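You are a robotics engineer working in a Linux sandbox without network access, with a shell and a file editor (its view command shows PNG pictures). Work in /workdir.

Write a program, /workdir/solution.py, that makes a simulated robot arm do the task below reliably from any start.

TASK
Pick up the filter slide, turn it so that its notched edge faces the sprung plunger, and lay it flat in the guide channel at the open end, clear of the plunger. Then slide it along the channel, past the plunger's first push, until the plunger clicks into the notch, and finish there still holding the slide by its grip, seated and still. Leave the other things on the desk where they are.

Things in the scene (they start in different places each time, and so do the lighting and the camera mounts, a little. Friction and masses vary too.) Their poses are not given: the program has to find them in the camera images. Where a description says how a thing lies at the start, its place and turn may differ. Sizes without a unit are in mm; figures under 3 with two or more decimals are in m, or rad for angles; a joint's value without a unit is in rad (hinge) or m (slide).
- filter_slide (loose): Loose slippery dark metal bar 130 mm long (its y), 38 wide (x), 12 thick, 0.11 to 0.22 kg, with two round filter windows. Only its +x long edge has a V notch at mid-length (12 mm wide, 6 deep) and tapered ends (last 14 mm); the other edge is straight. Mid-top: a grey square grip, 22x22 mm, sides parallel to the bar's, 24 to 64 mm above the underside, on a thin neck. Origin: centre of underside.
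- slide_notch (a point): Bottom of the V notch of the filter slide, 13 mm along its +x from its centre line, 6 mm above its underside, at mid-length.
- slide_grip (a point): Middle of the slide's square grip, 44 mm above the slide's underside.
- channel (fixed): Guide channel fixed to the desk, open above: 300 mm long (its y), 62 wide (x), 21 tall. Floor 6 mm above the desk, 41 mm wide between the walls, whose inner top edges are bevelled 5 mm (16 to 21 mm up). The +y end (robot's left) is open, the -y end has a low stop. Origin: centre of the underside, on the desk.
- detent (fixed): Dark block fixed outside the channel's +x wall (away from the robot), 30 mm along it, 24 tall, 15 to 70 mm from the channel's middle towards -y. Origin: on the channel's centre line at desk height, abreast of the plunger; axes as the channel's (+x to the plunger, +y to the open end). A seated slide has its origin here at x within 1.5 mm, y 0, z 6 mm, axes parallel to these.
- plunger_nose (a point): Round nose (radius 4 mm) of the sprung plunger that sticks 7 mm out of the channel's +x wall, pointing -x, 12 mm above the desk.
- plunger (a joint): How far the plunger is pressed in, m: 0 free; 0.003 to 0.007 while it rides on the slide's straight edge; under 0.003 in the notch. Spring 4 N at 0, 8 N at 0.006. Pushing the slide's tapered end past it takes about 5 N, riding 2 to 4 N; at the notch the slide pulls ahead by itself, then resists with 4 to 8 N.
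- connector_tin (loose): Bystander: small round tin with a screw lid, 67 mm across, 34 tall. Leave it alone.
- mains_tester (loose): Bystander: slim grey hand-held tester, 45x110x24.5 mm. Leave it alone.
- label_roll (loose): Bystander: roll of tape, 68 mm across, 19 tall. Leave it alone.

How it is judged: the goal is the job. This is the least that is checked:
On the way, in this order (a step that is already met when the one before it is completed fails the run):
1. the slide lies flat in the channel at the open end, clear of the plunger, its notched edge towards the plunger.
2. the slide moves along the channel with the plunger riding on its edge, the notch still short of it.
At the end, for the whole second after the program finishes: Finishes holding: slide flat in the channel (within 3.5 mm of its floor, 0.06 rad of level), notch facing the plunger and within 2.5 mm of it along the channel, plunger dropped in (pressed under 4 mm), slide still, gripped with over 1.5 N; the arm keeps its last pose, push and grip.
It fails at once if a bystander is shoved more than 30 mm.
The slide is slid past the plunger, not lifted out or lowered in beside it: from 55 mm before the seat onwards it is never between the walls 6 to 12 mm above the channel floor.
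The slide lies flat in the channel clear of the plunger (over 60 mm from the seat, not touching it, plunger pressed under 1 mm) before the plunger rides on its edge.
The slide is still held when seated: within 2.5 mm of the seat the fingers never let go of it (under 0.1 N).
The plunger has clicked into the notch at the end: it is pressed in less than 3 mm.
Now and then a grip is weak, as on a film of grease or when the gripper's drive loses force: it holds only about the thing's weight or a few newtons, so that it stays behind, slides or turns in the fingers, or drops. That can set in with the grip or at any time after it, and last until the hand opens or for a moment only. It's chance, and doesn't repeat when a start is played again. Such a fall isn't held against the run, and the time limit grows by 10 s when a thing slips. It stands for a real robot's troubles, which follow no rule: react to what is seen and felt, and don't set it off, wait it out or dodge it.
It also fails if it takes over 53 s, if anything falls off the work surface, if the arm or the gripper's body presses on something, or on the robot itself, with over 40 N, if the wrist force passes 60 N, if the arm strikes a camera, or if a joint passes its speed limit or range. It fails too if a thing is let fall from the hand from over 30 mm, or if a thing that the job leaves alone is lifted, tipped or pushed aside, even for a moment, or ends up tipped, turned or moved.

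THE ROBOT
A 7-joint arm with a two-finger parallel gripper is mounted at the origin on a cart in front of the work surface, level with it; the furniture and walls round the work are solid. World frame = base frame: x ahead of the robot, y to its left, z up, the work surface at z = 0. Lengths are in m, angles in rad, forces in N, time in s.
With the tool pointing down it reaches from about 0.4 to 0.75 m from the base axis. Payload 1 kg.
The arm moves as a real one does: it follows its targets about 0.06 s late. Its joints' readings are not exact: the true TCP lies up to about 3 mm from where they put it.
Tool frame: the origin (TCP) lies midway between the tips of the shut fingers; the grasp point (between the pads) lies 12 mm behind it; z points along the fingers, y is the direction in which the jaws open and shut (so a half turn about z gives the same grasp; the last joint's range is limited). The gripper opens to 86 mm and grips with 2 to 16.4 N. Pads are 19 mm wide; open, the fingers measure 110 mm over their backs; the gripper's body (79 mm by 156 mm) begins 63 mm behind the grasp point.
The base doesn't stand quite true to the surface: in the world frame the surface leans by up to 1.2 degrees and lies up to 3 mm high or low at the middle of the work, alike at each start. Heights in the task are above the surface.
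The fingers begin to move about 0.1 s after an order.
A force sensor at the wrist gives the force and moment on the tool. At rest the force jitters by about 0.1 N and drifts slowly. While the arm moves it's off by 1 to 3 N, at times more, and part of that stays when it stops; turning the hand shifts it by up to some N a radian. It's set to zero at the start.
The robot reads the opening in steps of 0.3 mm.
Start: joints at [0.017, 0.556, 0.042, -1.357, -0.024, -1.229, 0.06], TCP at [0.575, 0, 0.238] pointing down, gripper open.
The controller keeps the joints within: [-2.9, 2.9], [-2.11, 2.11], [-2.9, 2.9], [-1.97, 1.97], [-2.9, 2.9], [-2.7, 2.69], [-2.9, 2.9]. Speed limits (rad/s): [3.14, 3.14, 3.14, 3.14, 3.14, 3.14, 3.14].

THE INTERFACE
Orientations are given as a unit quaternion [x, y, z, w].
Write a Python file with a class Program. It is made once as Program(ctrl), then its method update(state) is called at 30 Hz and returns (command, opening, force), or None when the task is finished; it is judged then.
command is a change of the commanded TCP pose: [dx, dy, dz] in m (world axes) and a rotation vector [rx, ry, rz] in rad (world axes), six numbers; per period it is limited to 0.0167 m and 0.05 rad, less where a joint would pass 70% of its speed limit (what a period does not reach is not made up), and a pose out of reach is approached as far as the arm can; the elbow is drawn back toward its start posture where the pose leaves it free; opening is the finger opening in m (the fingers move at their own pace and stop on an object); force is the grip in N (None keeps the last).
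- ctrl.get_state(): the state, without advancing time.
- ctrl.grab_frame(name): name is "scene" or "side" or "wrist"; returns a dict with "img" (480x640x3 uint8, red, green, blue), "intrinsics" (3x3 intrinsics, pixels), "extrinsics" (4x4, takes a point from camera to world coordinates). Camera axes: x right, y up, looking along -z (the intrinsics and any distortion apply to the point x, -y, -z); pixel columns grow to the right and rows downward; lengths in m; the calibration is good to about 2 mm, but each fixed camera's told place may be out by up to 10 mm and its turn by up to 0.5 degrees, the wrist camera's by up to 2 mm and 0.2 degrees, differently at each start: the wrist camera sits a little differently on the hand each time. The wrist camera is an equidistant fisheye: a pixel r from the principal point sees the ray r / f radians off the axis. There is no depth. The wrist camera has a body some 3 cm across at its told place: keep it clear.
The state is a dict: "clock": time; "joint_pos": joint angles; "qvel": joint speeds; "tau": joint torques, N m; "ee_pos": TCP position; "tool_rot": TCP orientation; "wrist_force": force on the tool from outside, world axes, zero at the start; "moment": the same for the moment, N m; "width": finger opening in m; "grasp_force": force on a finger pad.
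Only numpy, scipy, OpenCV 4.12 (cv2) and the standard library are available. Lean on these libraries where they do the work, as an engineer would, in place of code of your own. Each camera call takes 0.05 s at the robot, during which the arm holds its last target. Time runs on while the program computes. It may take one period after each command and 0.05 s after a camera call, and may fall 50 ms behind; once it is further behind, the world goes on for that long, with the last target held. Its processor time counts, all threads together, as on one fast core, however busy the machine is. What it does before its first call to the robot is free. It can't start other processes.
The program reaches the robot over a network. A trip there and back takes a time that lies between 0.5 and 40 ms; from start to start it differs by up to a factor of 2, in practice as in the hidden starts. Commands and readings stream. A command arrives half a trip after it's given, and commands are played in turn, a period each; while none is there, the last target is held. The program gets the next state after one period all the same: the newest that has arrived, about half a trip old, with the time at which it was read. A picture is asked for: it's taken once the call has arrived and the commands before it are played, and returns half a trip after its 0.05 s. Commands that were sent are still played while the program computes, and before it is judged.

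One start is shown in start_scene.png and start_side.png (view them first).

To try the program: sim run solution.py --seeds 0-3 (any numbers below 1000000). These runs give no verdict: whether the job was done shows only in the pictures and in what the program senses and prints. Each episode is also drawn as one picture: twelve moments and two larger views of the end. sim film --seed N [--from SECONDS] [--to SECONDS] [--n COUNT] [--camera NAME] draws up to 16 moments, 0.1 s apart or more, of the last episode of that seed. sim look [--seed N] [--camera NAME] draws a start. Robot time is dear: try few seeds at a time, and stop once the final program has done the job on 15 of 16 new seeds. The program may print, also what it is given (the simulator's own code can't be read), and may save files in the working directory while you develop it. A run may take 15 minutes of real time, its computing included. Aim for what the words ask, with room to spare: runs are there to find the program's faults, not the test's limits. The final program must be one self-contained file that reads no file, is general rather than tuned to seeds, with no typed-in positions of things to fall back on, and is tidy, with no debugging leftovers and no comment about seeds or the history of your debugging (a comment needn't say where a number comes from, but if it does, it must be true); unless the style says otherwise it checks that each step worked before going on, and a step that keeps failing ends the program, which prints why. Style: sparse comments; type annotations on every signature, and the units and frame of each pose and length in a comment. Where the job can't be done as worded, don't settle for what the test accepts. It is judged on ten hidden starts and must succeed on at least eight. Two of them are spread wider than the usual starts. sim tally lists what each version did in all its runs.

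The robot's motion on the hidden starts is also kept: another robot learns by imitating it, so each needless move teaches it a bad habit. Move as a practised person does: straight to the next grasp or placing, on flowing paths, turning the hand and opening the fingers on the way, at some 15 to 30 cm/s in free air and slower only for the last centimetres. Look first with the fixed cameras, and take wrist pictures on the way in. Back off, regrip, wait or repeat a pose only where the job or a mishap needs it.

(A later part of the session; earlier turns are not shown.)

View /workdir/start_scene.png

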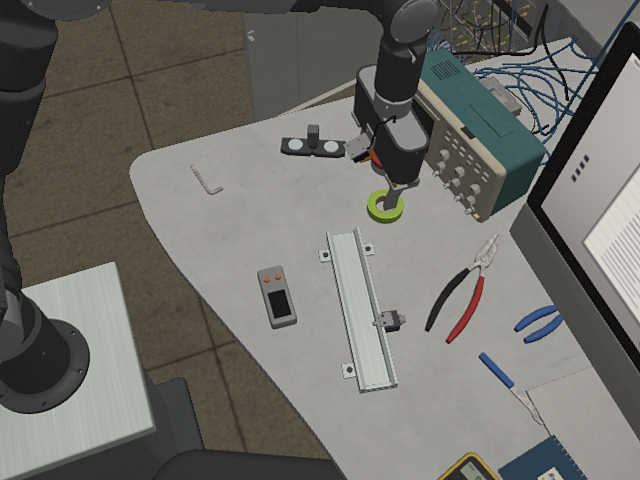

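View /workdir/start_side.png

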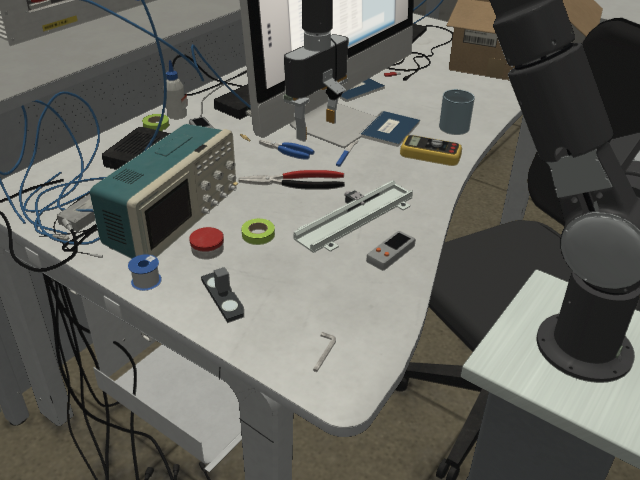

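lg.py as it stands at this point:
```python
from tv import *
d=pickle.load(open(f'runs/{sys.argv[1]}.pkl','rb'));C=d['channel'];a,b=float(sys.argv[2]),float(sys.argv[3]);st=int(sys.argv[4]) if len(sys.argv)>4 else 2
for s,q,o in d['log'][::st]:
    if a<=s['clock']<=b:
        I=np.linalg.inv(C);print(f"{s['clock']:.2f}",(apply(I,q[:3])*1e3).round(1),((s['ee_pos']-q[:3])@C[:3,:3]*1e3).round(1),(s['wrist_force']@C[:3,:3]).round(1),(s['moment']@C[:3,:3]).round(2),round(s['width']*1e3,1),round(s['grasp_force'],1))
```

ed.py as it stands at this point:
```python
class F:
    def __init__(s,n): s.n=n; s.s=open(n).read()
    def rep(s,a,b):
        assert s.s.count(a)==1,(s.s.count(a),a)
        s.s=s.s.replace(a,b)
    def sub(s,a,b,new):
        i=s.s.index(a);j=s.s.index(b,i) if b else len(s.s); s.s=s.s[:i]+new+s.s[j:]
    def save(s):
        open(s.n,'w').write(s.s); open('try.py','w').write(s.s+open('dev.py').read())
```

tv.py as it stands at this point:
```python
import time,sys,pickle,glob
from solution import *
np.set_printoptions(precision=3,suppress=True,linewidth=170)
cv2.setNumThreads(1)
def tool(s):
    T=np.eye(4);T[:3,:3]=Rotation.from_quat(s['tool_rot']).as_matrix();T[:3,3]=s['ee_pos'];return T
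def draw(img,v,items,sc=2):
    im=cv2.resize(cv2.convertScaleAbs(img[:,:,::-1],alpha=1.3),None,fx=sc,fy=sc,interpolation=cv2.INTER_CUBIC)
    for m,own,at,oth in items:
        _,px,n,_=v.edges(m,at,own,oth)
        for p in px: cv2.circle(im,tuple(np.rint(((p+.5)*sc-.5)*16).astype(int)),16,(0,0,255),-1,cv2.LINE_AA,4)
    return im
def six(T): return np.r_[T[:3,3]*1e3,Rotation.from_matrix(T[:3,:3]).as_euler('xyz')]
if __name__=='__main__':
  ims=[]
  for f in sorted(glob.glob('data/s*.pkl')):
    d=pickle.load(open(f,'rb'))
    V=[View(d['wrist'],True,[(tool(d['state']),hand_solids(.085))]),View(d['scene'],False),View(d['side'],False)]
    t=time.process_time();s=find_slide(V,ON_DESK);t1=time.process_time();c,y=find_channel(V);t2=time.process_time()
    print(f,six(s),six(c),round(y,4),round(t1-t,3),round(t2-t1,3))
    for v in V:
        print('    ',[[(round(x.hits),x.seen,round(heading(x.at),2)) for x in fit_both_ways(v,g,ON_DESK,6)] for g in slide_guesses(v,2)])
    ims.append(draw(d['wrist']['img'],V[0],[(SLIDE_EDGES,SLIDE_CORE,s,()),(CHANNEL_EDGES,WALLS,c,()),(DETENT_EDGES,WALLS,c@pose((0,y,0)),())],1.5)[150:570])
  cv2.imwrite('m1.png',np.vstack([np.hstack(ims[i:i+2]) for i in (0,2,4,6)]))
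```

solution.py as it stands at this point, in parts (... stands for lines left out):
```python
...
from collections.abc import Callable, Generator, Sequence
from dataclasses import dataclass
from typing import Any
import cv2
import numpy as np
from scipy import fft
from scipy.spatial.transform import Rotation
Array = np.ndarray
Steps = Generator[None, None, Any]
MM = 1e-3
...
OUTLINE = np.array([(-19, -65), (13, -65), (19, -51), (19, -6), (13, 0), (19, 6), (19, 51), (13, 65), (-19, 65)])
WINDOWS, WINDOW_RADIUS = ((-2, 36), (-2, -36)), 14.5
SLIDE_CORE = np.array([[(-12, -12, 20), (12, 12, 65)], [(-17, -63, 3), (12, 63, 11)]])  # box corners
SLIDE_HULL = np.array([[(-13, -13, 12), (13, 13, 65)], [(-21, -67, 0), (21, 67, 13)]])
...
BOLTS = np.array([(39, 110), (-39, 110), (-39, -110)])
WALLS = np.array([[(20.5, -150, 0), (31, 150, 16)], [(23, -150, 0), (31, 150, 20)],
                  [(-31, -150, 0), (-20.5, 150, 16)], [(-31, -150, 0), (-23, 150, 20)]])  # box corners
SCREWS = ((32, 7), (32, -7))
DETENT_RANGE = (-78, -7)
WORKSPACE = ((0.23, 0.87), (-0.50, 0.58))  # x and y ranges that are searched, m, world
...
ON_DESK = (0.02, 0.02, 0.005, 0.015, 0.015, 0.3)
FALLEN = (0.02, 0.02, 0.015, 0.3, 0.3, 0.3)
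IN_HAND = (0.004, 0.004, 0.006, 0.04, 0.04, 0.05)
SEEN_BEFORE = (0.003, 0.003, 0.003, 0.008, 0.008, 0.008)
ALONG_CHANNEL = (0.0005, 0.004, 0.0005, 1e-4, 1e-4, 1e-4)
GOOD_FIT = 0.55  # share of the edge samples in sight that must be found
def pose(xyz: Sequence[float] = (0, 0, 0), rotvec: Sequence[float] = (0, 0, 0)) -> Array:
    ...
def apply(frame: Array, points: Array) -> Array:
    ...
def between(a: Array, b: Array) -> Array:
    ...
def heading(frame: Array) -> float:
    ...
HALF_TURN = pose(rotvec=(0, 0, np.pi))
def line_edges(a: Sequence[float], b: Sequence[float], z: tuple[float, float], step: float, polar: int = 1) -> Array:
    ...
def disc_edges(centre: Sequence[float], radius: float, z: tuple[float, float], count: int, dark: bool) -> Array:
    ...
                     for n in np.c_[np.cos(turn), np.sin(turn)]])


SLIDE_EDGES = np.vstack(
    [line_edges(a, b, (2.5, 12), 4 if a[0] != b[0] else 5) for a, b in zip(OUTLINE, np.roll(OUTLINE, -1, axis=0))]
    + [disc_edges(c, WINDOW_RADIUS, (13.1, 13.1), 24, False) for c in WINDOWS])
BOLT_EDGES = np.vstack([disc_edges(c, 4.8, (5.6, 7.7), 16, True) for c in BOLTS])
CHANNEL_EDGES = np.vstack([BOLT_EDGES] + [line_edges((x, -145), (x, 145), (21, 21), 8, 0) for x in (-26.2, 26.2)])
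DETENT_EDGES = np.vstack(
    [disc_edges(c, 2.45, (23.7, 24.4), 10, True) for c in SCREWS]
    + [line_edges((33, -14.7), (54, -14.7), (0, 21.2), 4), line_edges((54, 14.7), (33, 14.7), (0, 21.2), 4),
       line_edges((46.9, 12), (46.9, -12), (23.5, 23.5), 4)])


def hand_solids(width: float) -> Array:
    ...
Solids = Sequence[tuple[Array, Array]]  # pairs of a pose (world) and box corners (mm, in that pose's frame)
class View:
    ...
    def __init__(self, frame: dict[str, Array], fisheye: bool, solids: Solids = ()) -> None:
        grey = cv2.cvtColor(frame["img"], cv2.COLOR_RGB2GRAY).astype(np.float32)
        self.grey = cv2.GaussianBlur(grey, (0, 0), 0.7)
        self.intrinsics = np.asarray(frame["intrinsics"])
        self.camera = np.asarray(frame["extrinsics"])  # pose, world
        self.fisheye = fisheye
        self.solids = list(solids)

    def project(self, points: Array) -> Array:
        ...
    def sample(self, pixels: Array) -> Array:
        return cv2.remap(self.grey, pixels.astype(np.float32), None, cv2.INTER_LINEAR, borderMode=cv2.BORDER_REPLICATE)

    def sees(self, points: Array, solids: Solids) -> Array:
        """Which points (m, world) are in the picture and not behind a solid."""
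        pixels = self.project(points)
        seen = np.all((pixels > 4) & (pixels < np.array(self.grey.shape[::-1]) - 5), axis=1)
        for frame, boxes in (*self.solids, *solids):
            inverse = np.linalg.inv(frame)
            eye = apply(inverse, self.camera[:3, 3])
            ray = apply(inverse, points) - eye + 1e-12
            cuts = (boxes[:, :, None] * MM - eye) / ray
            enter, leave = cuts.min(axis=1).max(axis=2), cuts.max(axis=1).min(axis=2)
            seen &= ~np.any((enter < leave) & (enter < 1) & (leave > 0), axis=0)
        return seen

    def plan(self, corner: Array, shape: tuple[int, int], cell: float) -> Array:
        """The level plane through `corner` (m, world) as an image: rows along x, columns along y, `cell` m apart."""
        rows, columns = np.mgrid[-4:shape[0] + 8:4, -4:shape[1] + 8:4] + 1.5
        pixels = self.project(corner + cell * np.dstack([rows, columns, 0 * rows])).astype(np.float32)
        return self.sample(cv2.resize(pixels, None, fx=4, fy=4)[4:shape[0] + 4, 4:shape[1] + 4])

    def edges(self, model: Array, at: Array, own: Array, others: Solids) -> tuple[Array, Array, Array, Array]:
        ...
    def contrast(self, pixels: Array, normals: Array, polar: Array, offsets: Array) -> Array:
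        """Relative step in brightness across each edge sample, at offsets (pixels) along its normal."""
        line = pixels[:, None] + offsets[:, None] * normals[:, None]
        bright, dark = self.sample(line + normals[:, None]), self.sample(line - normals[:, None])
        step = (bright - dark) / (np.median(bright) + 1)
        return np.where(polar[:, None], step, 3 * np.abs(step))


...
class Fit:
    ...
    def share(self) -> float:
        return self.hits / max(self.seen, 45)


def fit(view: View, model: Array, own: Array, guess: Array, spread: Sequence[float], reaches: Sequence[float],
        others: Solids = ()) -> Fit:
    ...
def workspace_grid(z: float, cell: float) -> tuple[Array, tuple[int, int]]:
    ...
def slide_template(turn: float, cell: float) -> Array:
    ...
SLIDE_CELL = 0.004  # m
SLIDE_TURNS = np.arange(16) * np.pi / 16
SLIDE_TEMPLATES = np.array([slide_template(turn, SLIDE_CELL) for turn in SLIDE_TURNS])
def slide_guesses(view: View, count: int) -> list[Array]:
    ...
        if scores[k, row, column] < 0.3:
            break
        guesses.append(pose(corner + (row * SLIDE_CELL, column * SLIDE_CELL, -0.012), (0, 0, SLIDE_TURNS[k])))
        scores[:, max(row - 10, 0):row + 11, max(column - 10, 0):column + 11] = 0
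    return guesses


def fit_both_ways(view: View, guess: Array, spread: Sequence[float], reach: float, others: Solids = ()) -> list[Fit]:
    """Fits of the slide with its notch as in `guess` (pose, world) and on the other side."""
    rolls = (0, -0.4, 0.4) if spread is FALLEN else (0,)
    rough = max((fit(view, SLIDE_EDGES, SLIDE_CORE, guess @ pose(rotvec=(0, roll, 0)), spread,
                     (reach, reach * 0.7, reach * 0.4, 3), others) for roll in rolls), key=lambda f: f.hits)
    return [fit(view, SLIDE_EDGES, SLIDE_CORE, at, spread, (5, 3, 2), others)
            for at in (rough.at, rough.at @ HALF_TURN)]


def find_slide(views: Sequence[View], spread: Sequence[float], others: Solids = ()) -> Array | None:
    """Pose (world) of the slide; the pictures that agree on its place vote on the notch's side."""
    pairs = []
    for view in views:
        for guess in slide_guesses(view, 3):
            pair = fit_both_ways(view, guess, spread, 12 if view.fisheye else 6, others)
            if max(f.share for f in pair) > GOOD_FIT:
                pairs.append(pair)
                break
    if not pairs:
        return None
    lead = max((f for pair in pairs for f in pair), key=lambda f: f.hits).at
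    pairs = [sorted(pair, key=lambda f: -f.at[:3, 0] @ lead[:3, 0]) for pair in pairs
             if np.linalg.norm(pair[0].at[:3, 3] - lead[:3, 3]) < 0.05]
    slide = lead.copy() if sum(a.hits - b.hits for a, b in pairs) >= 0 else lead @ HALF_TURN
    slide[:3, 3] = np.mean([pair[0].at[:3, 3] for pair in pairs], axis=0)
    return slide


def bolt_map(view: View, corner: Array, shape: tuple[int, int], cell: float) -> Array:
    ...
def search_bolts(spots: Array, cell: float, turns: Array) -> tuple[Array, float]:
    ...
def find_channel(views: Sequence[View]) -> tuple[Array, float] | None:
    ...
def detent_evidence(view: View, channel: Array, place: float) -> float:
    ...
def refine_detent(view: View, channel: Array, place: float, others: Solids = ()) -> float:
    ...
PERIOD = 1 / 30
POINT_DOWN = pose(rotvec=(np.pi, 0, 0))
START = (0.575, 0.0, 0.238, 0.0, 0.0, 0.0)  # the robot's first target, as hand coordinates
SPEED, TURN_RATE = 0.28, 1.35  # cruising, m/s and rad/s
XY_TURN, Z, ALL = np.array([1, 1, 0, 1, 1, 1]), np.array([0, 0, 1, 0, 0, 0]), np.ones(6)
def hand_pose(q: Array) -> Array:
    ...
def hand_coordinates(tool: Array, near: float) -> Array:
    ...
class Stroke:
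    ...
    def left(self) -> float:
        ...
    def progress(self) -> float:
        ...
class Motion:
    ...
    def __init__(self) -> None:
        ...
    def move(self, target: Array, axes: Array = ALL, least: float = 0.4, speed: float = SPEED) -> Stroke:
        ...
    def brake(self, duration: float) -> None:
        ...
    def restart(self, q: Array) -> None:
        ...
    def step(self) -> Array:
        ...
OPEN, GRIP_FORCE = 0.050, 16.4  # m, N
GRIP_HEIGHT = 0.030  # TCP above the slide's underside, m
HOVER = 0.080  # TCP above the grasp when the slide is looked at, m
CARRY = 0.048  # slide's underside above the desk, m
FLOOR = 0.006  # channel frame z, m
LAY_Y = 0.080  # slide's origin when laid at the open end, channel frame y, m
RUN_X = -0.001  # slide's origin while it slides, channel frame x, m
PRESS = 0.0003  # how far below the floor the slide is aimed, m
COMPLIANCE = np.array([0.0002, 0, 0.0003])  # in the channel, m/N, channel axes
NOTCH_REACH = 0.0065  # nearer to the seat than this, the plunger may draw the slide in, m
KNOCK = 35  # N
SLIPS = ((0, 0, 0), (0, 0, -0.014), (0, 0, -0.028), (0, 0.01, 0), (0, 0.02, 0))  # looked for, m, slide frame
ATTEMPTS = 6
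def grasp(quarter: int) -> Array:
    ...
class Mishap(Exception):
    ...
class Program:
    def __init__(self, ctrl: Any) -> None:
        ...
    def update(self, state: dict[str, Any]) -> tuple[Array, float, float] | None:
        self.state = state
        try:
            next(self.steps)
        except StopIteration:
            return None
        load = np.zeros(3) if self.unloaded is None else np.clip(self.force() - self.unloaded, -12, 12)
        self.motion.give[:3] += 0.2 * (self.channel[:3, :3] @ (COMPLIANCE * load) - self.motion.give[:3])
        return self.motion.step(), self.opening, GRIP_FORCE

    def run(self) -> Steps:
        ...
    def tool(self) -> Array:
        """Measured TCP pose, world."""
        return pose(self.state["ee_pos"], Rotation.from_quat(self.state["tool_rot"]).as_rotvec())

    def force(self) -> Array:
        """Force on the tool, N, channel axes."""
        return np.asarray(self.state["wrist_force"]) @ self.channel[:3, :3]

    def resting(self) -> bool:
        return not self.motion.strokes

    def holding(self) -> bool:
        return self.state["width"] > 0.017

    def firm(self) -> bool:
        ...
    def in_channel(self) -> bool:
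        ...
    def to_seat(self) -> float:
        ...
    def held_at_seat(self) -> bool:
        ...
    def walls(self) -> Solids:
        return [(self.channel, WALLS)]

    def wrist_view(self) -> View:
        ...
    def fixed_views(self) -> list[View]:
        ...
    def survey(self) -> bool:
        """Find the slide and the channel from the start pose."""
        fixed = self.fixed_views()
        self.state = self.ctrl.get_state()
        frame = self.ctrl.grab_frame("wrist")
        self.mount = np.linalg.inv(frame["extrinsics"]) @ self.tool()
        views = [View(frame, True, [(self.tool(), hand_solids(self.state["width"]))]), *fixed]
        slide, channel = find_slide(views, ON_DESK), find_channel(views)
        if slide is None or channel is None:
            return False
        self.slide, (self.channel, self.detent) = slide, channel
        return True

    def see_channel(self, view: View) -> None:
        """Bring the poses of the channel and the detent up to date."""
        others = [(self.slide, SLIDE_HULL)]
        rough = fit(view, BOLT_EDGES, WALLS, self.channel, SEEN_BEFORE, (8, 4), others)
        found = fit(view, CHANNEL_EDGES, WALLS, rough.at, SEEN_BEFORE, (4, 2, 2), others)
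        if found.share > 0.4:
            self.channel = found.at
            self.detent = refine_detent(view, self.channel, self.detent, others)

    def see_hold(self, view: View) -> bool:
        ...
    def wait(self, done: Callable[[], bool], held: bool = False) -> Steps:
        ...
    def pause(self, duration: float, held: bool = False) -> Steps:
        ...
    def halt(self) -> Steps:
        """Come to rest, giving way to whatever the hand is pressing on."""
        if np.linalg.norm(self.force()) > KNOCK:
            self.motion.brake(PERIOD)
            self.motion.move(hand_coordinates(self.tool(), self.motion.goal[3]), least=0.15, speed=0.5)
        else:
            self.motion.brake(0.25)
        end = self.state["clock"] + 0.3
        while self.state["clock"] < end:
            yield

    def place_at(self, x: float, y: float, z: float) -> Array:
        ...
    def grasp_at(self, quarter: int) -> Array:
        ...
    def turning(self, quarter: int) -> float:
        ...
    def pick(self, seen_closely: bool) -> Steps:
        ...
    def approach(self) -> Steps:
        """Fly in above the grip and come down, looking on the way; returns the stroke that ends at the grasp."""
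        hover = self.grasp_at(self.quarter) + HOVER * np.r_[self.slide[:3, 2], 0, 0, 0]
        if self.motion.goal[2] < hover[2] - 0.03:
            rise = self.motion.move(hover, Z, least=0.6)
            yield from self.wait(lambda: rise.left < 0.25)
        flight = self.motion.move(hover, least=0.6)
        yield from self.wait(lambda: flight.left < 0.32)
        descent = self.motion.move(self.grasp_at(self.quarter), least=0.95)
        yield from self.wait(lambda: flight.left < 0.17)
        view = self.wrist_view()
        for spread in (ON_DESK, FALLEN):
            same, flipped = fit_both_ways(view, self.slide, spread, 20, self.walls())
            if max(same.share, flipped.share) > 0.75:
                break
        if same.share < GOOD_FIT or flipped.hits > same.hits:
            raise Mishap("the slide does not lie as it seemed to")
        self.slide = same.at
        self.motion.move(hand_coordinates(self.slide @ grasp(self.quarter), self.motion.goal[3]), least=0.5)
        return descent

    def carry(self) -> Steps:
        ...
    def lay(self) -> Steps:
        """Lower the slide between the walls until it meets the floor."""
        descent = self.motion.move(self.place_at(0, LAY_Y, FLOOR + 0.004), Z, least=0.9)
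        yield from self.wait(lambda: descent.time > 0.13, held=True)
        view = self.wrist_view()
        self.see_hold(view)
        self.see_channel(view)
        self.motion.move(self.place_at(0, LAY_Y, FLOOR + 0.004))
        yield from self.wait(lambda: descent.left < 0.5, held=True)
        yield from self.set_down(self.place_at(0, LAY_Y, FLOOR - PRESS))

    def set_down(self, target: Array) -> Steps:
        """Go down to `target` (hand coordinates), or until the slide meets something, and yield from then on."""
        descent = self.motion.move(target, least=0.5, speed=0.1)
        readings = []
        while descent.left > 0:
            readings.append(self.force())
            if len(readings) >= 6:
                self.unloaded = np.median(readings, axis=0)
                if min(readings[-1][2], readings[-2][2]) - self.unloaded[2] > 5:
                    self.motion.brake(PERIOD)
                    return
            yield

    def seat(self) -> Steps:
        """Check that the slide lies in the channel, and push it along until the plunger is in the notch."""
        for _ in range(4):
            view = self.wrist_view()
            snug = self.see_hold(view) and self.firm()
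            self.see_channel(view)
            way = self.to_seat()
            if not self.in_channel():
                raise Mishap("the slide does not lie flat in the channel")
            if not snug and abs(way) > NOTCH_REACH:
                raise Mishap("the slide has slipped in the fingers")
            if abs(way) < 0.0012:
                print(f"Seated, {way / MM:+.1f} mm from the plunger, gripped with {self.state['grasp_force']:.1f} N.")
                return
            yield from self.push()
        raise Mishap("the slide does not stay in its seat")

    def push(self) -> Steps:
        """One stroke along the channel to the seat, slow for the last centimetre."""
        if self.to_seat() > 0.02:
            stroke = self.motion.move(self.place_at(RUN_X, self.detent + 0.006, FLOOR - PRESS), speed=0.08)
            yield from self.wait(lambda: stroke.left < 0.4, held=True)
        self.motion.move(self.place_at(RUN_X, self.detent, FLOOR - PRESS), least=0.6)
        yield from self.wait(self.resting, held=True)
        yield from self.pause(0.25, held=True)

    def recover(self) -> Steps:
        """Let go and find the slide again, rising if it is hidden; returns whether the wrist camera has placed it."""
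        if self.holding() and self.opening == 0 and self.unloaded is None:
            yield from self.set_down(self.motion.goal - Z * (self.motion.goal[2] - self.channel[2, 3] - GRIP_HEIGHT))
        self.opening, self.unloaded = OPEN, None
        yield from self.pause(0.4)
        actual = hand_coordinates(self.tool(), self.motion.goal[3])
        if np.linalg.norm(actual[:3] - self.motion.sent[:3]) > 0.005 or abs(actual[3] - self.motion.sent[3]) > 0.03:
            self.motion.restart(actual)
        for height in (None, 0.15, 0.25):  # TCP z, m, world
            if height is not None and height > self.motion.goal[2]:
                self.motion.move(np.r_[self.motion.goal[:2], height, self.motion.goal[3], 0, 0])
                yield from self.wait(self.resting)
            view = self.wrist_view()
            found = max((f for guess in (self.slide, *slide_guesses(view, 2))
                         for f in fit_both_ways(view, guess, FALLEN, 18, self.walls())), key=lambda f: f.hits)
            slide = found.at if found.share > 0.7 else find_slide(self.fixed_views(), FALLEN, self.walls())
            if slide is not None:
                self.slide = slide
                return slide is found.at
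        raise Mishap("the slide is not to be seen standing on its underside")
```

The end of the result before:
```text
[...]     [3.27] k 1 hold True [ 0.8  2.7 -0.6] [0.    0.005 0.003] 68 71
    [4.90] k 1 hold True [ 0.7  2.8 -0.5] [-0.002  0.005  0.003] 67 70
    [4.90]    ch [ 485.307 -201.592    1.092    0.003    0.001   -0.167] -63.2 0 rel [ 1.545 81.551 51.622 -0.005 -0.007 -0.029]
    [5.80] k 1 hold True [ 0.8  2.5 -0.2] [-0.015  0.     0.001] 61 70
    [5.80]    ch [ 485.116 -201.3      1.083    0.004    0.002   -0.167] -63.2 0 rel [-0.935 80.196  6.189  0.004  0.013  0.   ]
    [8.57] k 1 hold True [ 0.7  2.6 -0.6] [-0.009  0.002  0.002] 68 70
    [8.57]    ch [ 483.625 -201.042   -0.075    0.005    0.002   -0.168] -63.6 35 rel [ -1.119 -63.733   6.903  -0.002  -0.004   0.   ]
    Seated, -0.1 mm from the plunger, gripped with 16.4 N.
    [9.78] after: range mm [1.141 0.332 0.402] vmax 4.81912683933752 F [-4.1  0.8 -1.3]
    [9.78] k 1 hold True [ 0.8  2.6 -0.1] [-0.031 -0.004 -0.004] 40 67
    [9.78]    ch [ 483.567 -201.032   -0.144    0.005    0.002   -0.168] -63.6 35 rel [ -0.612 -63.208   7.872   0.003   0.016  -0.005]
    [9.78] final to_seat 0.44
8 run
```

```bash
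cd /workdir; cat > ov.py <<'E'
from tv import *
def load(t): return pickle.load(open(f'runs/{t}.pkl','rb'))
def view(d,i):
    n,f,st=d['frames'][i]; return f,View(f,True,[(f['extrinsics']@d['mount'],hand_solids(st['width']))])
def ov(t,m,crop=(80,440,110,530),sc=1.5):
    d=load(t);i,s,c,y=d['marks'][m];f,v=view(d,i)
    im=draw(f['img'],v,[(SLIDE_EDGES,SLIDE_CORE,s,[(c,WALLS)]),(CHANNEL_EDGES,WALLS,c,[(s,SLIDE_HULL)]),(DETENT_EDGES,WALLS,c@pose((0,y,0)),[(s,SLIDE_HULL)])],sc)
    a=[int(x*sc) for x in crop];return cv2.convertScaleAbs(im[a[0]:a[1],a[2]:a[3]],alpha=1.3)
if __name__=='__main__':
    L=[x.split(':') for x in sys.argv[1:]];I=[ov(t,int(m),(0,440,110,530)) for t,m in L]
    while len(I)%3: I.append(I[0]*0)
    cv2.imwrite('m1.png',np.vstack([np.hstack(I[i:i+3]) for i in range(0,len(I),3)]))
E
python3 ov.py 562_335:3 553_164:2 553_164:3 527_226:2 564_129:2 515_251:4; python3 lg.py 564_129 4.1 5.4 1
```

View /workdir/m1.png

```text
4.16 [ 0.6 78.2 77.7] [0.2 1.2 4.7] [-1.2 -1.7 -1.7] [-0.11  0.04  0.02] 21.8 16.4
4.19 [ 0.6 78.2 76.4] [-0.   1.4  5.5] [-1.4 -0.6 -1.6] [-0.06  0.02  0.01] 21.8 16.4
4.22 [ 0.5 78.3 74.7] [0.2 1.8 6.7] [-1.4  0.  -1.4] [0.07 0.07 0.03] 21.8 16.4
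4.26 [ 0.4 78.5 72.6] [0.9 1.4 8. ] [-1.   0.3 -1.6] [0.09 0.03 0.  ] 21.8 16.4
4.29 [ 0.3 78.6 70.3] [1.9 0.  9.5] [-1.6 -0.  -1. ] [-0.02  0.03  0.03] 21.8 16.4
4.33 [ 0.1 78.8 67.7] [ 2.8 -1.5 10.9] [-1.4 -0.2 -0.8] [-0.02  0.01  0.02] 21.8 16.4
4.36 [ 0.  79.  64.9] [ 3.5 -3.  12. ] [-2.3 -1.5 -0.2] [-0.11 -0.14  0.01] 21.8 16.3
4.39 [-0.1 79.1 62.1] [ 3.8 -3.4 12.4] [-0.8 -1.4 -0.2] [-0.08 -0.03  0.02] 21.8 13.6
4.42 [-0.1 79.1 59.2] [ 3.3 -2.8 12.1] [-0.2 -0.6 -1.8] [-0.1  -0.05  0.02] 21.8 16.4
4.46 [-0.1 79.2 56.4] [ 2.4 -1.4 11.2] [-0.2  0.1 -1.6] [0.   0.03 0.02] 21.8 16.4
4.49 [-0.1 79.2 53.5] [ 1.5 -0.2 10.2] [-1.4  0.1 -1.4] [0.04 0.05 0.01] 21.8 16.4
4.53 [-0.1 79.2 50.8] [1.1 0.6 9.4] [-1.5 -0.3 -1.8] [0.04 0.03 0.01] 21.8 16.4
4.56 [-0.1 79.2 48.1] [0.9 0.8 8.8] [-1.1  0.2 -1.2] [0.04 0.02 0.  ] 21.8 16.4
4.59 [-0.1 79.2 45.7] [0.8 0.5 8.3] [-1.2 -0.4 -1.6] [0.01 0.01 0.  ] 21.8 16.4
4.62 [-0.1 79.2 43.5] [0.7 0.1 7.7] [-1.  -0.6 -1.7] [-0.01 -0.    0.02] 21.8 16.4
4.66 [-0.1 79.2 41.6] [ 0.5 -0.3  7. ] [-1.2 -1.  -1.9] [-0.03  0.    0.01] 21.8 16.4
4.69 [-0.1 79.2 40. ] [ 0.2 -0.5  6. ] [-1.  -1.7 -1.8] [-0.03  0.01  0.  ] 21.8 16.4
4.72 [-0.1 79.2 38.8] [ 0.  -0.5  4.8] [-0.5 -1.5 -1.8] [-0.03  0.02  0.  ] 21.8 16.4
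4.76 [-0.1 79.2 38.1] [-0.1 -0.3  3.5] [-0.7 -1.6 -0.5] [-0.09 -0.    0.01] 21.8 16.4
4.79 [-0.1 79.2 38.3] [-0.1 -0.5  2.3] [-0.2  0.3 10.8] [0.34 0.3  0.04] 21.8 16.4
4.83 [-0.1 79.1 38.6] [ 0.1 -0.6  2. ] [-2.5  0.1  4.8] [0.3  0.39 0.04] 21.8 16.4
4.92 [-0.2 79.1 39.1] [ 0.3 -0.5  1.4] [-3.   1.  10.7] [0.42 0.62 0.02] 21.8 16.4
4.96 [-0.3 78.9 39.6] [ 0.4 -0.3  1. ] [-3.2  0.9 11. ] [ 0.41  0.65 -0.01] 21.8 16.4
4.99 [-0.3 78.5 39.9] [ 0.5 -0.   0.7] [-3.1  0.9 12.3] [ 0.42  0.71 -0.01] 21.8 16.4
5.03 [-0.4 78.  40.1] [0.5 0.6 0.3] [-3.   1.3 13.5] [ 0.49  0.69 -0.02] 21.8 16.4
5.06 [-0.4 77.2 40.3] [0.6 1.4 0.2] [-3.1  1.9 14.8] [ 0.58  0.74 -0.01] 21.8 16.4
5.09 [-0.4 76.1 40.5] [ 0.7  2.4 -0. ] [-3.1  2.1 15.2] [ 0.61  0.77 -0.03] 21.8 16.5
5.12 [-0.5 74.8 40.6] [ 0.7  3.7 -0.2] [-3.3  2.7 14.5] [ 0.69  0.75 -0.04] 21.8 16.4
5.16 [-0.5 73.2 40.7] [ 0.9  5.1 -0.2] [-3.5  2.6 14.3] [ 0.7   0.72 -0.02] 21.8 16.4
5.19 [-0.5 71.3 40.8] [ 1.3  6.3 -0.3] [-3.1  2.7 13.7] [ 0.67  0.62 -0.01] 21.8 16.4
5.22 [-0.5 69.2 40.8] [ 1.6  7.4 -0.3] [-1.6  2.9 13.7] [ 0.72  0.47 -0.02] 21.8 16.4
5.26 [-0.4 66.9 40.9] [ 1.9  8.3 -0.4] [-1.6  2.5 13.4] [0.73 0.33 0.01] 21.8 16.4
5.29 [-0.4 64.4 40.9] [ 1.9  9.  -0.3] [-0.6  2.7 14.4] [ 0.78  0.28 -0.  ] 21.8 16.4
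5.33 [-0.3 61.8 40.9] [ 1.7  9.8 -0.4] [-0.1  2.5 14.9] [ 0.78  0.17 -0.04] 21.8 16.4
5.36 [-0.2 59.1 40.9] [ 1.3 10.3 -0.4] [ 0.5  3.2 15.2] [ 0.79  0.14 -0.02] 21.8 16.4
5.39 [-0.2 56.5 40.9] [ 1.  10.6 -0.5] [-0.1  3.2 14.8] [ 0.76  0.18 -0.04] 21.8 16.4
```

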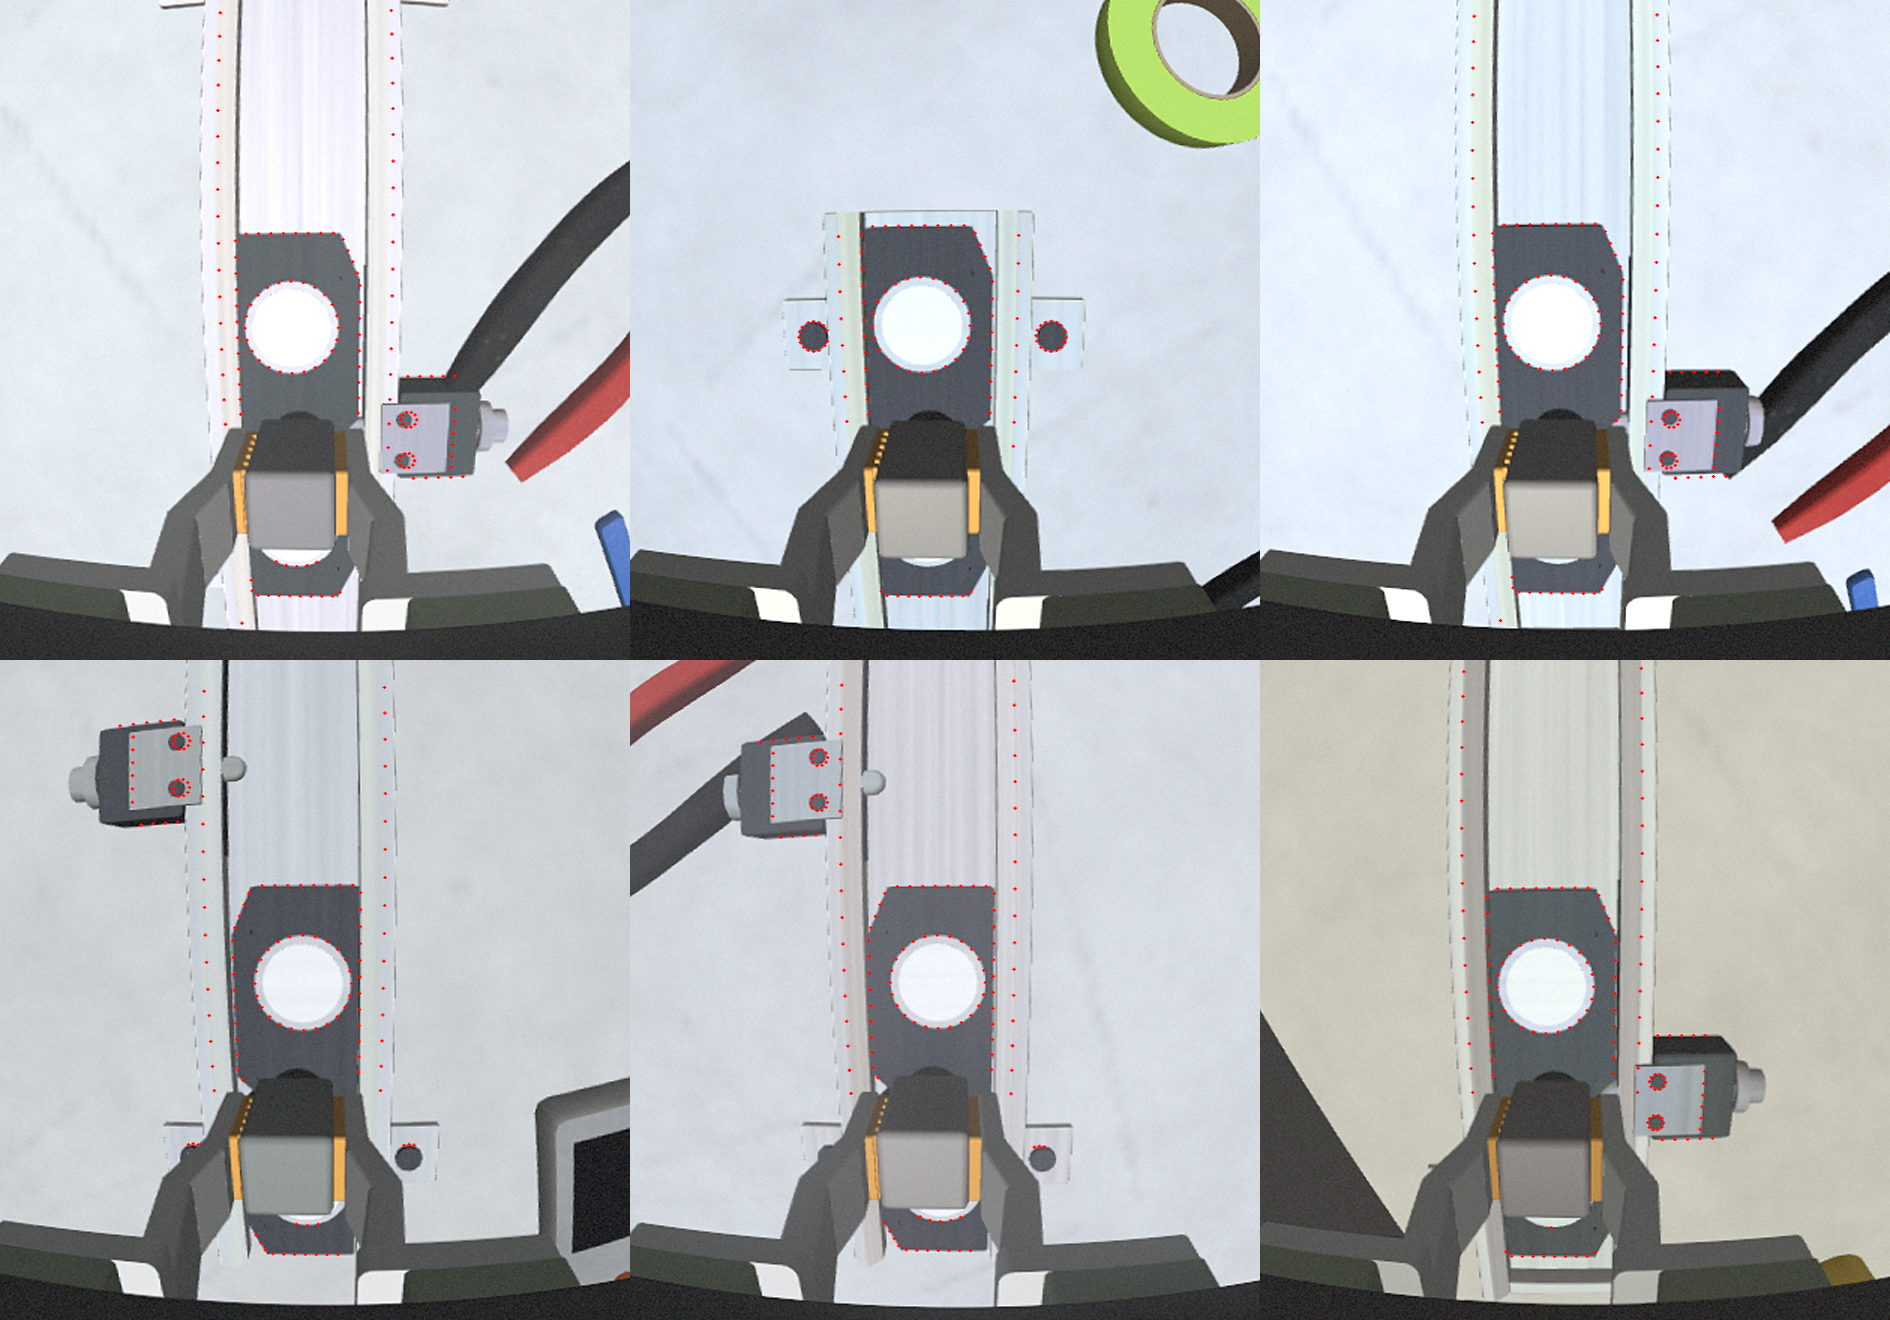

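```bash
cd /workdir; python3 - <<'E'
from ed import F
f=F('solution.py')
f.rep("""        grey = cv2.cvtColor(frame["img"], cv2.COLOR_RGB2GRAY).astype(np.float32)
        self.grey = cv2.GaussianBlur(grey, (0, 0), 0.7)
""","""        self.image = cv2.GaussianBlur(frame["img"].astype(np.float32), (5, 5), 0.7)
""")
f.rep("return cv2.remap(self.grey, pixels.astype(np.float32), None, cv2.INTER_LINEAR, borderMode=cv2.BORDER_REPLICATE)",
"return cv2.remap(self.image, pixels.astype(\"f\"), None, cv2.INTER_LINEAR, borderMode=cv2.BORDER_REPLICATE)")
f.rep("np.array(self.grey.shape[::-1])","np.array(self.image.shape[1::-1])")
f.rep("""        return self.sample(cv2.resize(pixels, None, fx=4, fy=4)[4:shape[0] + 4, 4:shape[1] + 4])""",
"""        pixels = cv2.resize(pixels, None, fx=4, fy=4)[4:shape[0] + 4, 4:shape[1] + 4]
        return cv2.cvtColor(self.sample(pixels), cv2.COLOR_RGB2GRAY)""")
f.rep('"""The level plane through `corner` (m, world) as an image:','"""The level plane through `corner` (m, world), in grey:')
f.rep("Relative step in brightness across","Relative step in brightness, or colour, across")
f.rep("""        step = (bright - dark) / (np.median(bright) + 1)
        return np.where(polar[:, None], step, 3 * np.abs(step))""","""        step = (bright - dark) / (np.median(bright[..., 1]) + 1)
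        return np.where(polar[:, None], step.mean(axis=2), 2.2 * np.linalg.norm(step, axis=2))""")
f.rep("SCREWS =","WALL_SHADE = np.array([[(16.5, -150, 0), (31, 150, 20)], [(-31, -150, 0), (-16.5, 150, 20)]])  # edges merge here\nSCREWS =")
f.rep("return [(self.channel, WALLS)]","return [(self.channel, WALL_SHADE)]")
f.rep("max(self.seen, 45)","max(self.seen, 40)")
f.rep("CHANNEL_EDGES = np.vstack([BOLT_EDGES] + [line_edges((x, -145), (x, 145), (21, 21), 8, 0) for x in (-26.2, 26.2)])",
"BEVEL_EDGES = np.vstack([line_edges((x, -145), (x, 145), (21, 21), 8, 0) for x in (-26.2, 26.2)])\nCHANNEL_EDGES = np.vstack([BOLT_EDGES, BEVEL_EDGES])")
f.sub("        rough = fit(view, BOLT_EDGES, WALLS, self.channel","            self.channel = found.at","""        marks = np.vstack([BOLT_EDGES, DETENT_EDGES + (0, self.detent, 0, 0, 0, 0, 0)])
        rough = fit(view, marks, WALLS, self.channel, SEEN_BEFORE, (8, 5, 3), others)
        found = fit(view, np.vstack([marks, BEVEL_EDGES]), WALLS, rough.at, SEEN_BEFORE, (3, 2), others)
        if rough.hits > 12:
""")
f.sub("def fit_both_ways","def find_slide",'''def fit_both_ways(view: View, guess: Array, reach: float, others: Solids = (), fallen: bool = False) -> list[Fit]:
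    """Fits of the slide with its notch as in `guess` (pose, world) and on the other side; `fallen`: it may lean."""
    def both(starts: Sequence[Array], spread: Sequence[float]) -> list[Fit]:
        rough = max((fit(view, SLIDE_EDGES, SLIDE_CORE, at, spread, (reach, reach * 0.7, reach * 0.4, 3), others)
                     for at in starts), key=lambda f: f.hits)
        return [fit(view, SLIDE_EDGES, SLIDE_CORE, at, spread, (5, 3, 2), others)
                for at in (rough.at, rough.at @ HALF_TURN)]

    level = pose(guess[:3, 3], (0, 0, heading(guess)))
    flat = both([level], ON_DESK)
    if not fallen or max(f.share for f in flat) > 0.85:
        return flat
    leaning = both([guess, level @ pose(rotvec=(0, -0.4, 0)), level @ pose(rotvec=(0, 0.4, 0))], FALLEN)
    return leaning if max(f.hits for f in leaning) > 1.1 * max(f.hits for f in flat) else flat


''')
f.rep("def find_slide(views: Sequence[View], spread: Sequence[float], others: Solids = ())","def find_slide(views: Sequence[View], others: Solids = (), fallen: bool = False)")
f.rep("fit_both_ways(view, guess, spread, 12 if view.fisheye else 6, others)","fit_both_ways(view, guess, 12 if view.fisheye else 6, others, fallen)")
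f.rep("find_slide(views, ON_DESK)","find_slide(views)")
f.sub("        view = self.wrist_view()\n        for spread in","        if same.share","        same, flipped = fit_both_ways(self.wrist_view(), self.slide, 20, self.walls(), fallen=True)\n")
f.rep("fit_both_ways(view, guess, FALLEN, 18, self.walls())","fit_both_ways(view, guess, 18, self.walls(), fallen=True)")
f.rep("find_slide(self.fixed_views(), FALLEN, self.walls())","find_slide(self.fixed_views(), self.walls(), fallen=True)")
f.rep("""                    self.motion.brake(PERIOD)
                    return
""","""                    self.motion.brake(PERIOD)
                    self.motion.move(hand_coordinates(self.tool(), 0), Z, least=0.1)
                    return
""")
f.sub("    def push(self)","    def recover",'''    def push(self) -> Steps:
        """One stroke along the channel's floor to the seat, slow for the last centimetre."""
        x, _, z, _, _, skew = between(self.channel, self.slide)
        way = self.to_seat()
        across, along = self.channel[:3, 0], self.channel[:3, 1]
        seen = hand_coordinates(self.slide @ self.hold, self.motion.goal[3])
        gap = 0.0 if self.load()[2] > 2 else np.clip(z - FLOOR + PRESS, 0, 0.003)
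        target = self.motion.goal.copy()
        target[:4] = seen[0], seen[1], target[2] - gap, seen[3] - skew
        target[:3] += (RUN_X - x) * across - way * along
        if way > 0.02:
            stroke = self.motion.move(target + np.r_[0.006 * along, 0, 0, 0], speed=0.08)
            yield from self.wait(lambda: stroke.left < 0.4, held=True)
        self.motion.move(target, least=0.6)
        yield from self.wait(self.resting, held=True)
        yield from self.pause(0.25, held=True)

''')
f.rep("""        load = np.zeros(3) if self.unloaded is None else np.clip(self.force() - self.unloaded, -12, 12)
        self.motion.give[:3] += 0.2 * (self.channel[:3, :3] @ (COMPLIANCE * load) - self.motion.give[:3])
""","""        self.motion.give[:3] += 0.2 * (self.channel[:3, :3] @ (COMPLIANCE * self.load()) - self.motion.give[:3])
""")
f.rep("""    def resting(self)""",'''    def load(self) -> Array:
        """Contact force on the slide while the hand yields to it, N, channel axes."""
        return np.zeros(3) if self.unloaded is None else np.clip(self.force() - self.unloaded, -20, 20)

    def resting(self)''')
f.rep("abs(way) < 0.0012","abs(way) < 0.0013")
f.save()
E
sed -i 's/find_slide(V,ON_DESK)/find_slide(V)/; s/fit_both_ways(v,g,ON_DESK,6)/fit_both_ways(v,g,6)/' tv.py; python3 tv.py | grep data
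cat > rp.py <<'E'
from ov import *
import os
for fn in sorted(glob.glob('runs/*.pkl')):
    t=os.path.basename(fn)[:-4];d=load(t);fr=d['frames']
    if len(d['marks'])<4: continue
    p=Program(None);p.mount=d['mount']
    V=[view(d,2)[1],View(fr[0][1],False),View(fr[1][1],False)];p.channel,p.detent=find_channel(V)
    i,s,c,y=d['marks'][0];p.hold=np.linalg.inv(s)@fr[i][1]['extrinsics']@p.mount;p.quarter=int(round(heading(p.hold)/np.pi*2));print(t,p.quarter,round(p.detent*1e3,1))
    for i,s,c,y in d['marks'][1:]:
        v=view(d,i)[1];t0=time.process_time();r=p.see_hold(v);p.see_channel(v);dt=time.process_time()-t0
        a=fit(v,SLIDE_EDGES,SLIDE_CORE,p.slide,IN_HAND,(2,),p.walls());b=between(grasp(p.quarter),p.hold)
        print('  ',r,round(a.hits),a.seen,(b[:3]*1e3).round(1),b[3:],'rel',_six(np.linalg.inv(p.channel)@p.slide) if 0 else six(np.linalg.inv(p.channel)@p.slide).round(3),round(p.to_seat()*1e3,1),'chz',six(p.channel)[2:5],round(dt,3))
E
python3 rp.py
```

```text
data/s0_18231.pkl [542.774 310.119   4.414  -0.026  -0.01   -3.057] [ 560.265 -132.339    2.85     0.007   -0.001   -0.237] -0.02 0.136 0.204
data/s1_3061.pkl [424.496 144.978   2.823   0.006  -0.003   0.487] [ 517.974 -186.904    2.489    0.001   -0.002   -0.2  ] -0.0303 0.118 0.19
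data/s2_8219.pkl [557.624 286.398   4.975   0.003  -0.001   2.771] [510.672 -72.462   3.471   0.003   0.      0.046] -0.0464 0.125 0.18
data/s3_3262.pkl [532.102 273.845   3.018  -0.002  -0.017   1.838] [552.694 -83.386   3.172   0.007  -0.008   0.229] -0.0465 0.123 0.166
data/s4_37018.pkl [562.108 335.301   1.607   0.001  -0.005  -1.348] [ 579.953 -115.192    1.223    0.003   -0.008   -0.203] -0.0493 0.123 0.175
data/s5_1562.pkl [553.031 164.182   2.048   0.001  -0.01   -2.111] [572.551 -95.187   1.477   0.002   0.005  -0.104] -0.0494 0.128 0.169
data/s6_73035.pkl [470.903 168.577   6.852  -0.002  -0.002   2.213] [ 555.192 -127.513    4.697    0.007   -0.013   -0.058] -0.035 0.117 0.154
data/s7_43368.pkl [527.398 225.938   3.158  -0.001  -0.011   1.75 ] [ 488.28  -119.77     3.905    0.002   -0.012   -0.133] -0.0219 0.094 0.134
425_145 0 -30.3
   True 78 90 [ 0.6  1.2 -0.2] [ 0.005 -0.008  0.   ] rel [-0.496 77.607 51.699 -0.    -0.008  0.002] 108.0 chz [ 1.165 -0.002  0.001] 0.029
   True 48 51 [ 0.7  1.1 -0.5] [ 0.002 -0.002 -0.001] rel [ 0.73  78.79   5.9    0.003 -0.001 -0.003] 109.2 chz [1.406 0.001 0.003] 0.033
   True 46 48 [ 0.8  1.1 -0.4] [ 0.005 -0.005 -0.   ] rel [ -1.38  -30.847   6.587   0.002  -0.008  -0.   ] -0.4 chz [ 1.182 -0.001  0.003] 0.033
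   True 43 44 [ 0.8  1.1 -0.4] [ 0.003 -0.001  0.   ] rel [ -0.833 -30.295   5.645   0.005  -0.005  -0.001] 0.1 chz [ 1.206 -0.     0.003] 0.032
471_169 -1 -35.0
   True 70 72 [-0.9  0.6 -0.8] [-0.002  0.001 -0.001] rel [-0.441 83.89  50.799  0.002 -0.015  0.016] 118.9 chz [ 3.551  0.007 -0.003] 0.035
   True 45 46 [-0.8  0.6 -0.9] [ 0.001  0.002 -0.001] rel [-0.309 79.876  5.435 -0.003 -0.005 -0.002] 115.0 chz [3.349 0.011 0.003] 0.03
   True 43 44 [-0.8  0.6 -0.8] [ 0.001  0.001 -0.001] rel [ -0.739 -35.528   5.909  -0.003  -0.004   0.002] -0.5 chz [3.48  0.012 0.004] 0.032
   True 44 44 [-0.8  0.6 -1. ] [-0.002 -0.001 -0.001] rel [ -0.634 -35.502   5.649  -0.005  -0.01    0.001] -0.5 chz [3.47  0.012 0.006] 0.033
471_216 1 -48.8
   True 68 70 [0.4 1.9 1.3] [-0.007  0.004  0.003] rel [ 0.067 79.156 52.896 -0.007  0.001 -0.021] 127.9 chz [3.531 0.003 0.001] 0.029
   True 45 46 [0.4 1.9 1.3] [-0.006  0.003  0.003] rel [ 0.777 79.929  6.133 -0.001  0.004  0.003] 128.7 chz [ 3.503  0.004 -0.001] 0.026
   True 57 59 [0.1 2.  1.5] [-0.002 -0.004  0.007] rel [ -1.22  -48.606   8.071   0.007   0.016  -0.002] 0.2 chz [2.279 0.004 0.   ] 0.033
   True 55 57 [0.2 2.  1.6] [-0.006  0.001  0.005] rel [ -1.015 -48.177   8.223   0.002   0.02   -0.002] 0.6 chz [2.204 0.004 0.001] 0.034
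515_251 1 -63.2
   True 67 70 [ 0.7  2.7 -0.5] [-0.003  0.005  0.003] rel [ 1.549 81.527 51.592 -0.004 -0.006 -0.029] 144.7 chz [1.164 0.003 0.001] 0.024
   True 41 42 [ 0.7  2.7 -0.6] [0.002 0.006 0.003] rel [-0.569 80.064  5.711 -0.    -0.004  0.002] 143.3 chz [1.133 0.003 0.002] 0.025
   True 41 42 [ 0.7  2.7 -0.6] [-0.003  0.002  0.002] rel [ -1.133 -63.334   6.716   0.     -0.012  -0.001] -0.1 chz [-0.04   0.002  0.005] 0.03
   True 42 43 [ 0.7  2.7 -0.6] [-0.001  0.003  0.003] rel [  0.228 -62.959   6.924  -0.     -0.019   0.001] 0.3 chz [-0.079  0.001  0.007] 0.028
527_226 -1 -21.9
   True 69 71 [-0.3  1.8 -0.5] [-0.007 -0.006  0.002] rel [ 4.277 85.413 53.955 -0.004 -0.02   0.019] 107.3 chz [2.752 0.007 0.001] 0.026
   True 42 43 [-0.2  1.9 -0.6] [-0.     0.002  0.001] rel [-0.698 79.979  5.396 -0.001 -0.003 -0.009] 101.9 chz [2.498 0.011 0.004] 0.019
   True 47 57 [1.1 1.9 0.9] [-0.002  0.01   0.003] rel [ -0.916 -21.677   7.867  -0.     -0.022  -0.009] 0.1 chz [2.813 0.011 0.009] 0.022
   True 45 55 [1.  1.8 1.1] [-0.003  0.004  0.005] rel [ -1.152 -21.248   7.858  -0.004  -0.025  -0.005] 0.5 chz [2.722 0.01  0.011] 0.022
532_274 -1 -46.5
   True 64 68 [ 0.2  2.5 -0.1] [-0.002 -0.008 -0.002] rel [ 0.55  83.477 53.706 -0.005 -0.014  0.014] 130.0 chz [ 2.815  0.009 -0.001] 0.031
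   True 43 44 [ 0.2  2.7 -0.5] [ 0.002 -0.006 -0.   ] rel [ 0.647 79.565  5.654 -0.     0.     0.   ] 126.1 chz [ 2.55  0.01 -0.  ] 0.029
   True 40 41 [ 0.2  2.5 -0.1] [-0.006 -0.016 -0.002] rel [ -1.011 -47.32    6.028  -0.009  -0.004  -0.   ] -0.8 chz [2.88  0.013 0.003] 0.027
   True 40 41 [ 0.1  2.6 -0.1] [-0.004 -0.016 -0.001] rel [ -0.939 -47.302   6.079  -0.008  -0.001   0.001] -0.9 chz [2.898 0.014 0.005] 0.027
543_310 1 -20.0
   True 65 68 [0.9 0.7 2. ] [-0.011  0.002  0.003] rel [ 0.712 78.601 55.529 -0.008  0.001 -0.018] 98.6 chz [3.085 0.006 0.001] 0.024
   True 39 40 [0.9 0.7 1.6] [-0.012  0.003  0.003] rel [-1.14  79.799  5.741 -0.001  0.    -0.   ] 99.8 chz [2.926 0.005 0.003] 0.024
   True 39 40 [0.4 0.9 2. ] [-0.009  0.005  0.004] rel [ -1.06  -20.135   6.635  -0.003  -0.002  -0.002] -0.1 chz [2.59  0.005 0.005] 0.031
553_164 1 -49.4
   True 69 71 [ 0.3  0.9 -0. ] [-0.009  0.002  0.   ] rel [ 4.05  76.646 49.27  -0.009  0.02  -0.029] 126.0 chz [1.87  0.004 0.001] 0.018
   True 40 42 [0.2 0.8 0.4] [-0.008 -0.004  0.002] rel [-0.263 80.15   6.212  0.003  0.022 -0.   ] 129.5 chz [ 1.942  0.004 -0.   ] 0.017
   True 39 40 [-0.1  1.   0.3] [ 0.001 -0.019  0.002] rel [ -1.427 -50.288   6.241  -0.001  -0.012   0.001] -0.9 chz [1.039 0.005 0.001] 0.022
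   True 39 40 [-0.1  1.   0.2] [ 0.003 -0.017  0.002] rel [ -1.003 -49.508   6.573  -0.003  -0.015   0.001] -0.0 chz [0.922 0.005 0.001] 0.021
558_286 -1 -46.4
   True 69 71 [-0.6  1.1 -0.8] [-0.007  0.    -0.001] rel [ 4.895 85.829 53.143  0.001 -0.012  0.02 ] 132.3 chz [3.087 0.007 0.003] 0.028
   True 44 45 [-0.6  1.2 -0.9] [-0.005  0.004 -0.002] rel [ 0.388 79.416  6.05   0.002  0.002 -0.001] 125.9 chz [3.077 0.007 0.003] 0.027
   True 43 44 [-0.6  1.1 -0.9] [-0.009  0.001 -0.001] rel [ -0.877 -46.735   5.653  -0.003   0.01   -0.001] -0.4 chz [3.791 0.011 0.001] 0.026
   True 43 44 [-0.6  1.1 -0.9] [-0.008  0.001 -0.001] rel [ -0.882 -46.693   5.754  -0.004   0.012  -0.   ] -0.4 chz [3.783 0.012 0.001] 0.028
562_335 1 -49.3
   True 73 75 [ 1.7  1.3 -4.5] [-0.002  0.038  0.003] rel [ 0.504 78.1   47.301 -0.008 -0.001 -0.023] 127.4 chz [ 0.995  0.002 -0.007] 0.023
   True 45 46 [ 1.7  1.4 -4.5] [0.001 0.037 0.004] rel [-0.685 79.793  5.635  0.    -0.003  0.002] 129.1 chz [ 1.042  0.003 -0.005] 0.02
   True 46 47 [ 1.5  1.4 -4.3] [-0.003  0.03   0.001] rel [ -1.093 -49.256   7.384   0.001  -0.011   0.   ] 0.1 chz [-0.357  0.004 -0.004] 0.025
   True 55 71 [ 1.7  1.4 -3.8] [-0.022  0.023 -0.003] rel [ -0.831 -48.778   8.457   0.007   0.005  -0.003] 0.6 chz [-0.517  0.003 -0.002] 0.026
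564_129 -1 -19.6
   True 63 69 [0.5 0.3 0.3] [ 0.003 -0.001 -0.   ] rel [ 1.612 82.619 52.227 -0.005 -0.008  0.018] 102.3 chz [ 2.396  0.008 -0.004] 0.026
   True 47 48 [ 0.   0.7 -3.4] [ 0.011  0.003 -0.001] rel [-0.64  78.564  6.652 -0.013  0.006 -0.008] 98.2 chz [ 0.772  0.018 -0.004] 0.026
   True 44 47 [ 0.1  0.6 -3.4] [ 0.012  0.002 -0.001] rel [ -1.413 -20.222   5.531  -0.004   0.007  -0.001] -0.6 chz [2.511 0.009 0.   ] 0.029
   True 43 45 [ 0.1  0.7 -3.2] [ 0.009 -0.001 -0.002] rel [ -1.268 -20.307   5.803  -0.003   0.007  -0.001] -0.8 chz [2.355 0.007 0.002] 0.035
```

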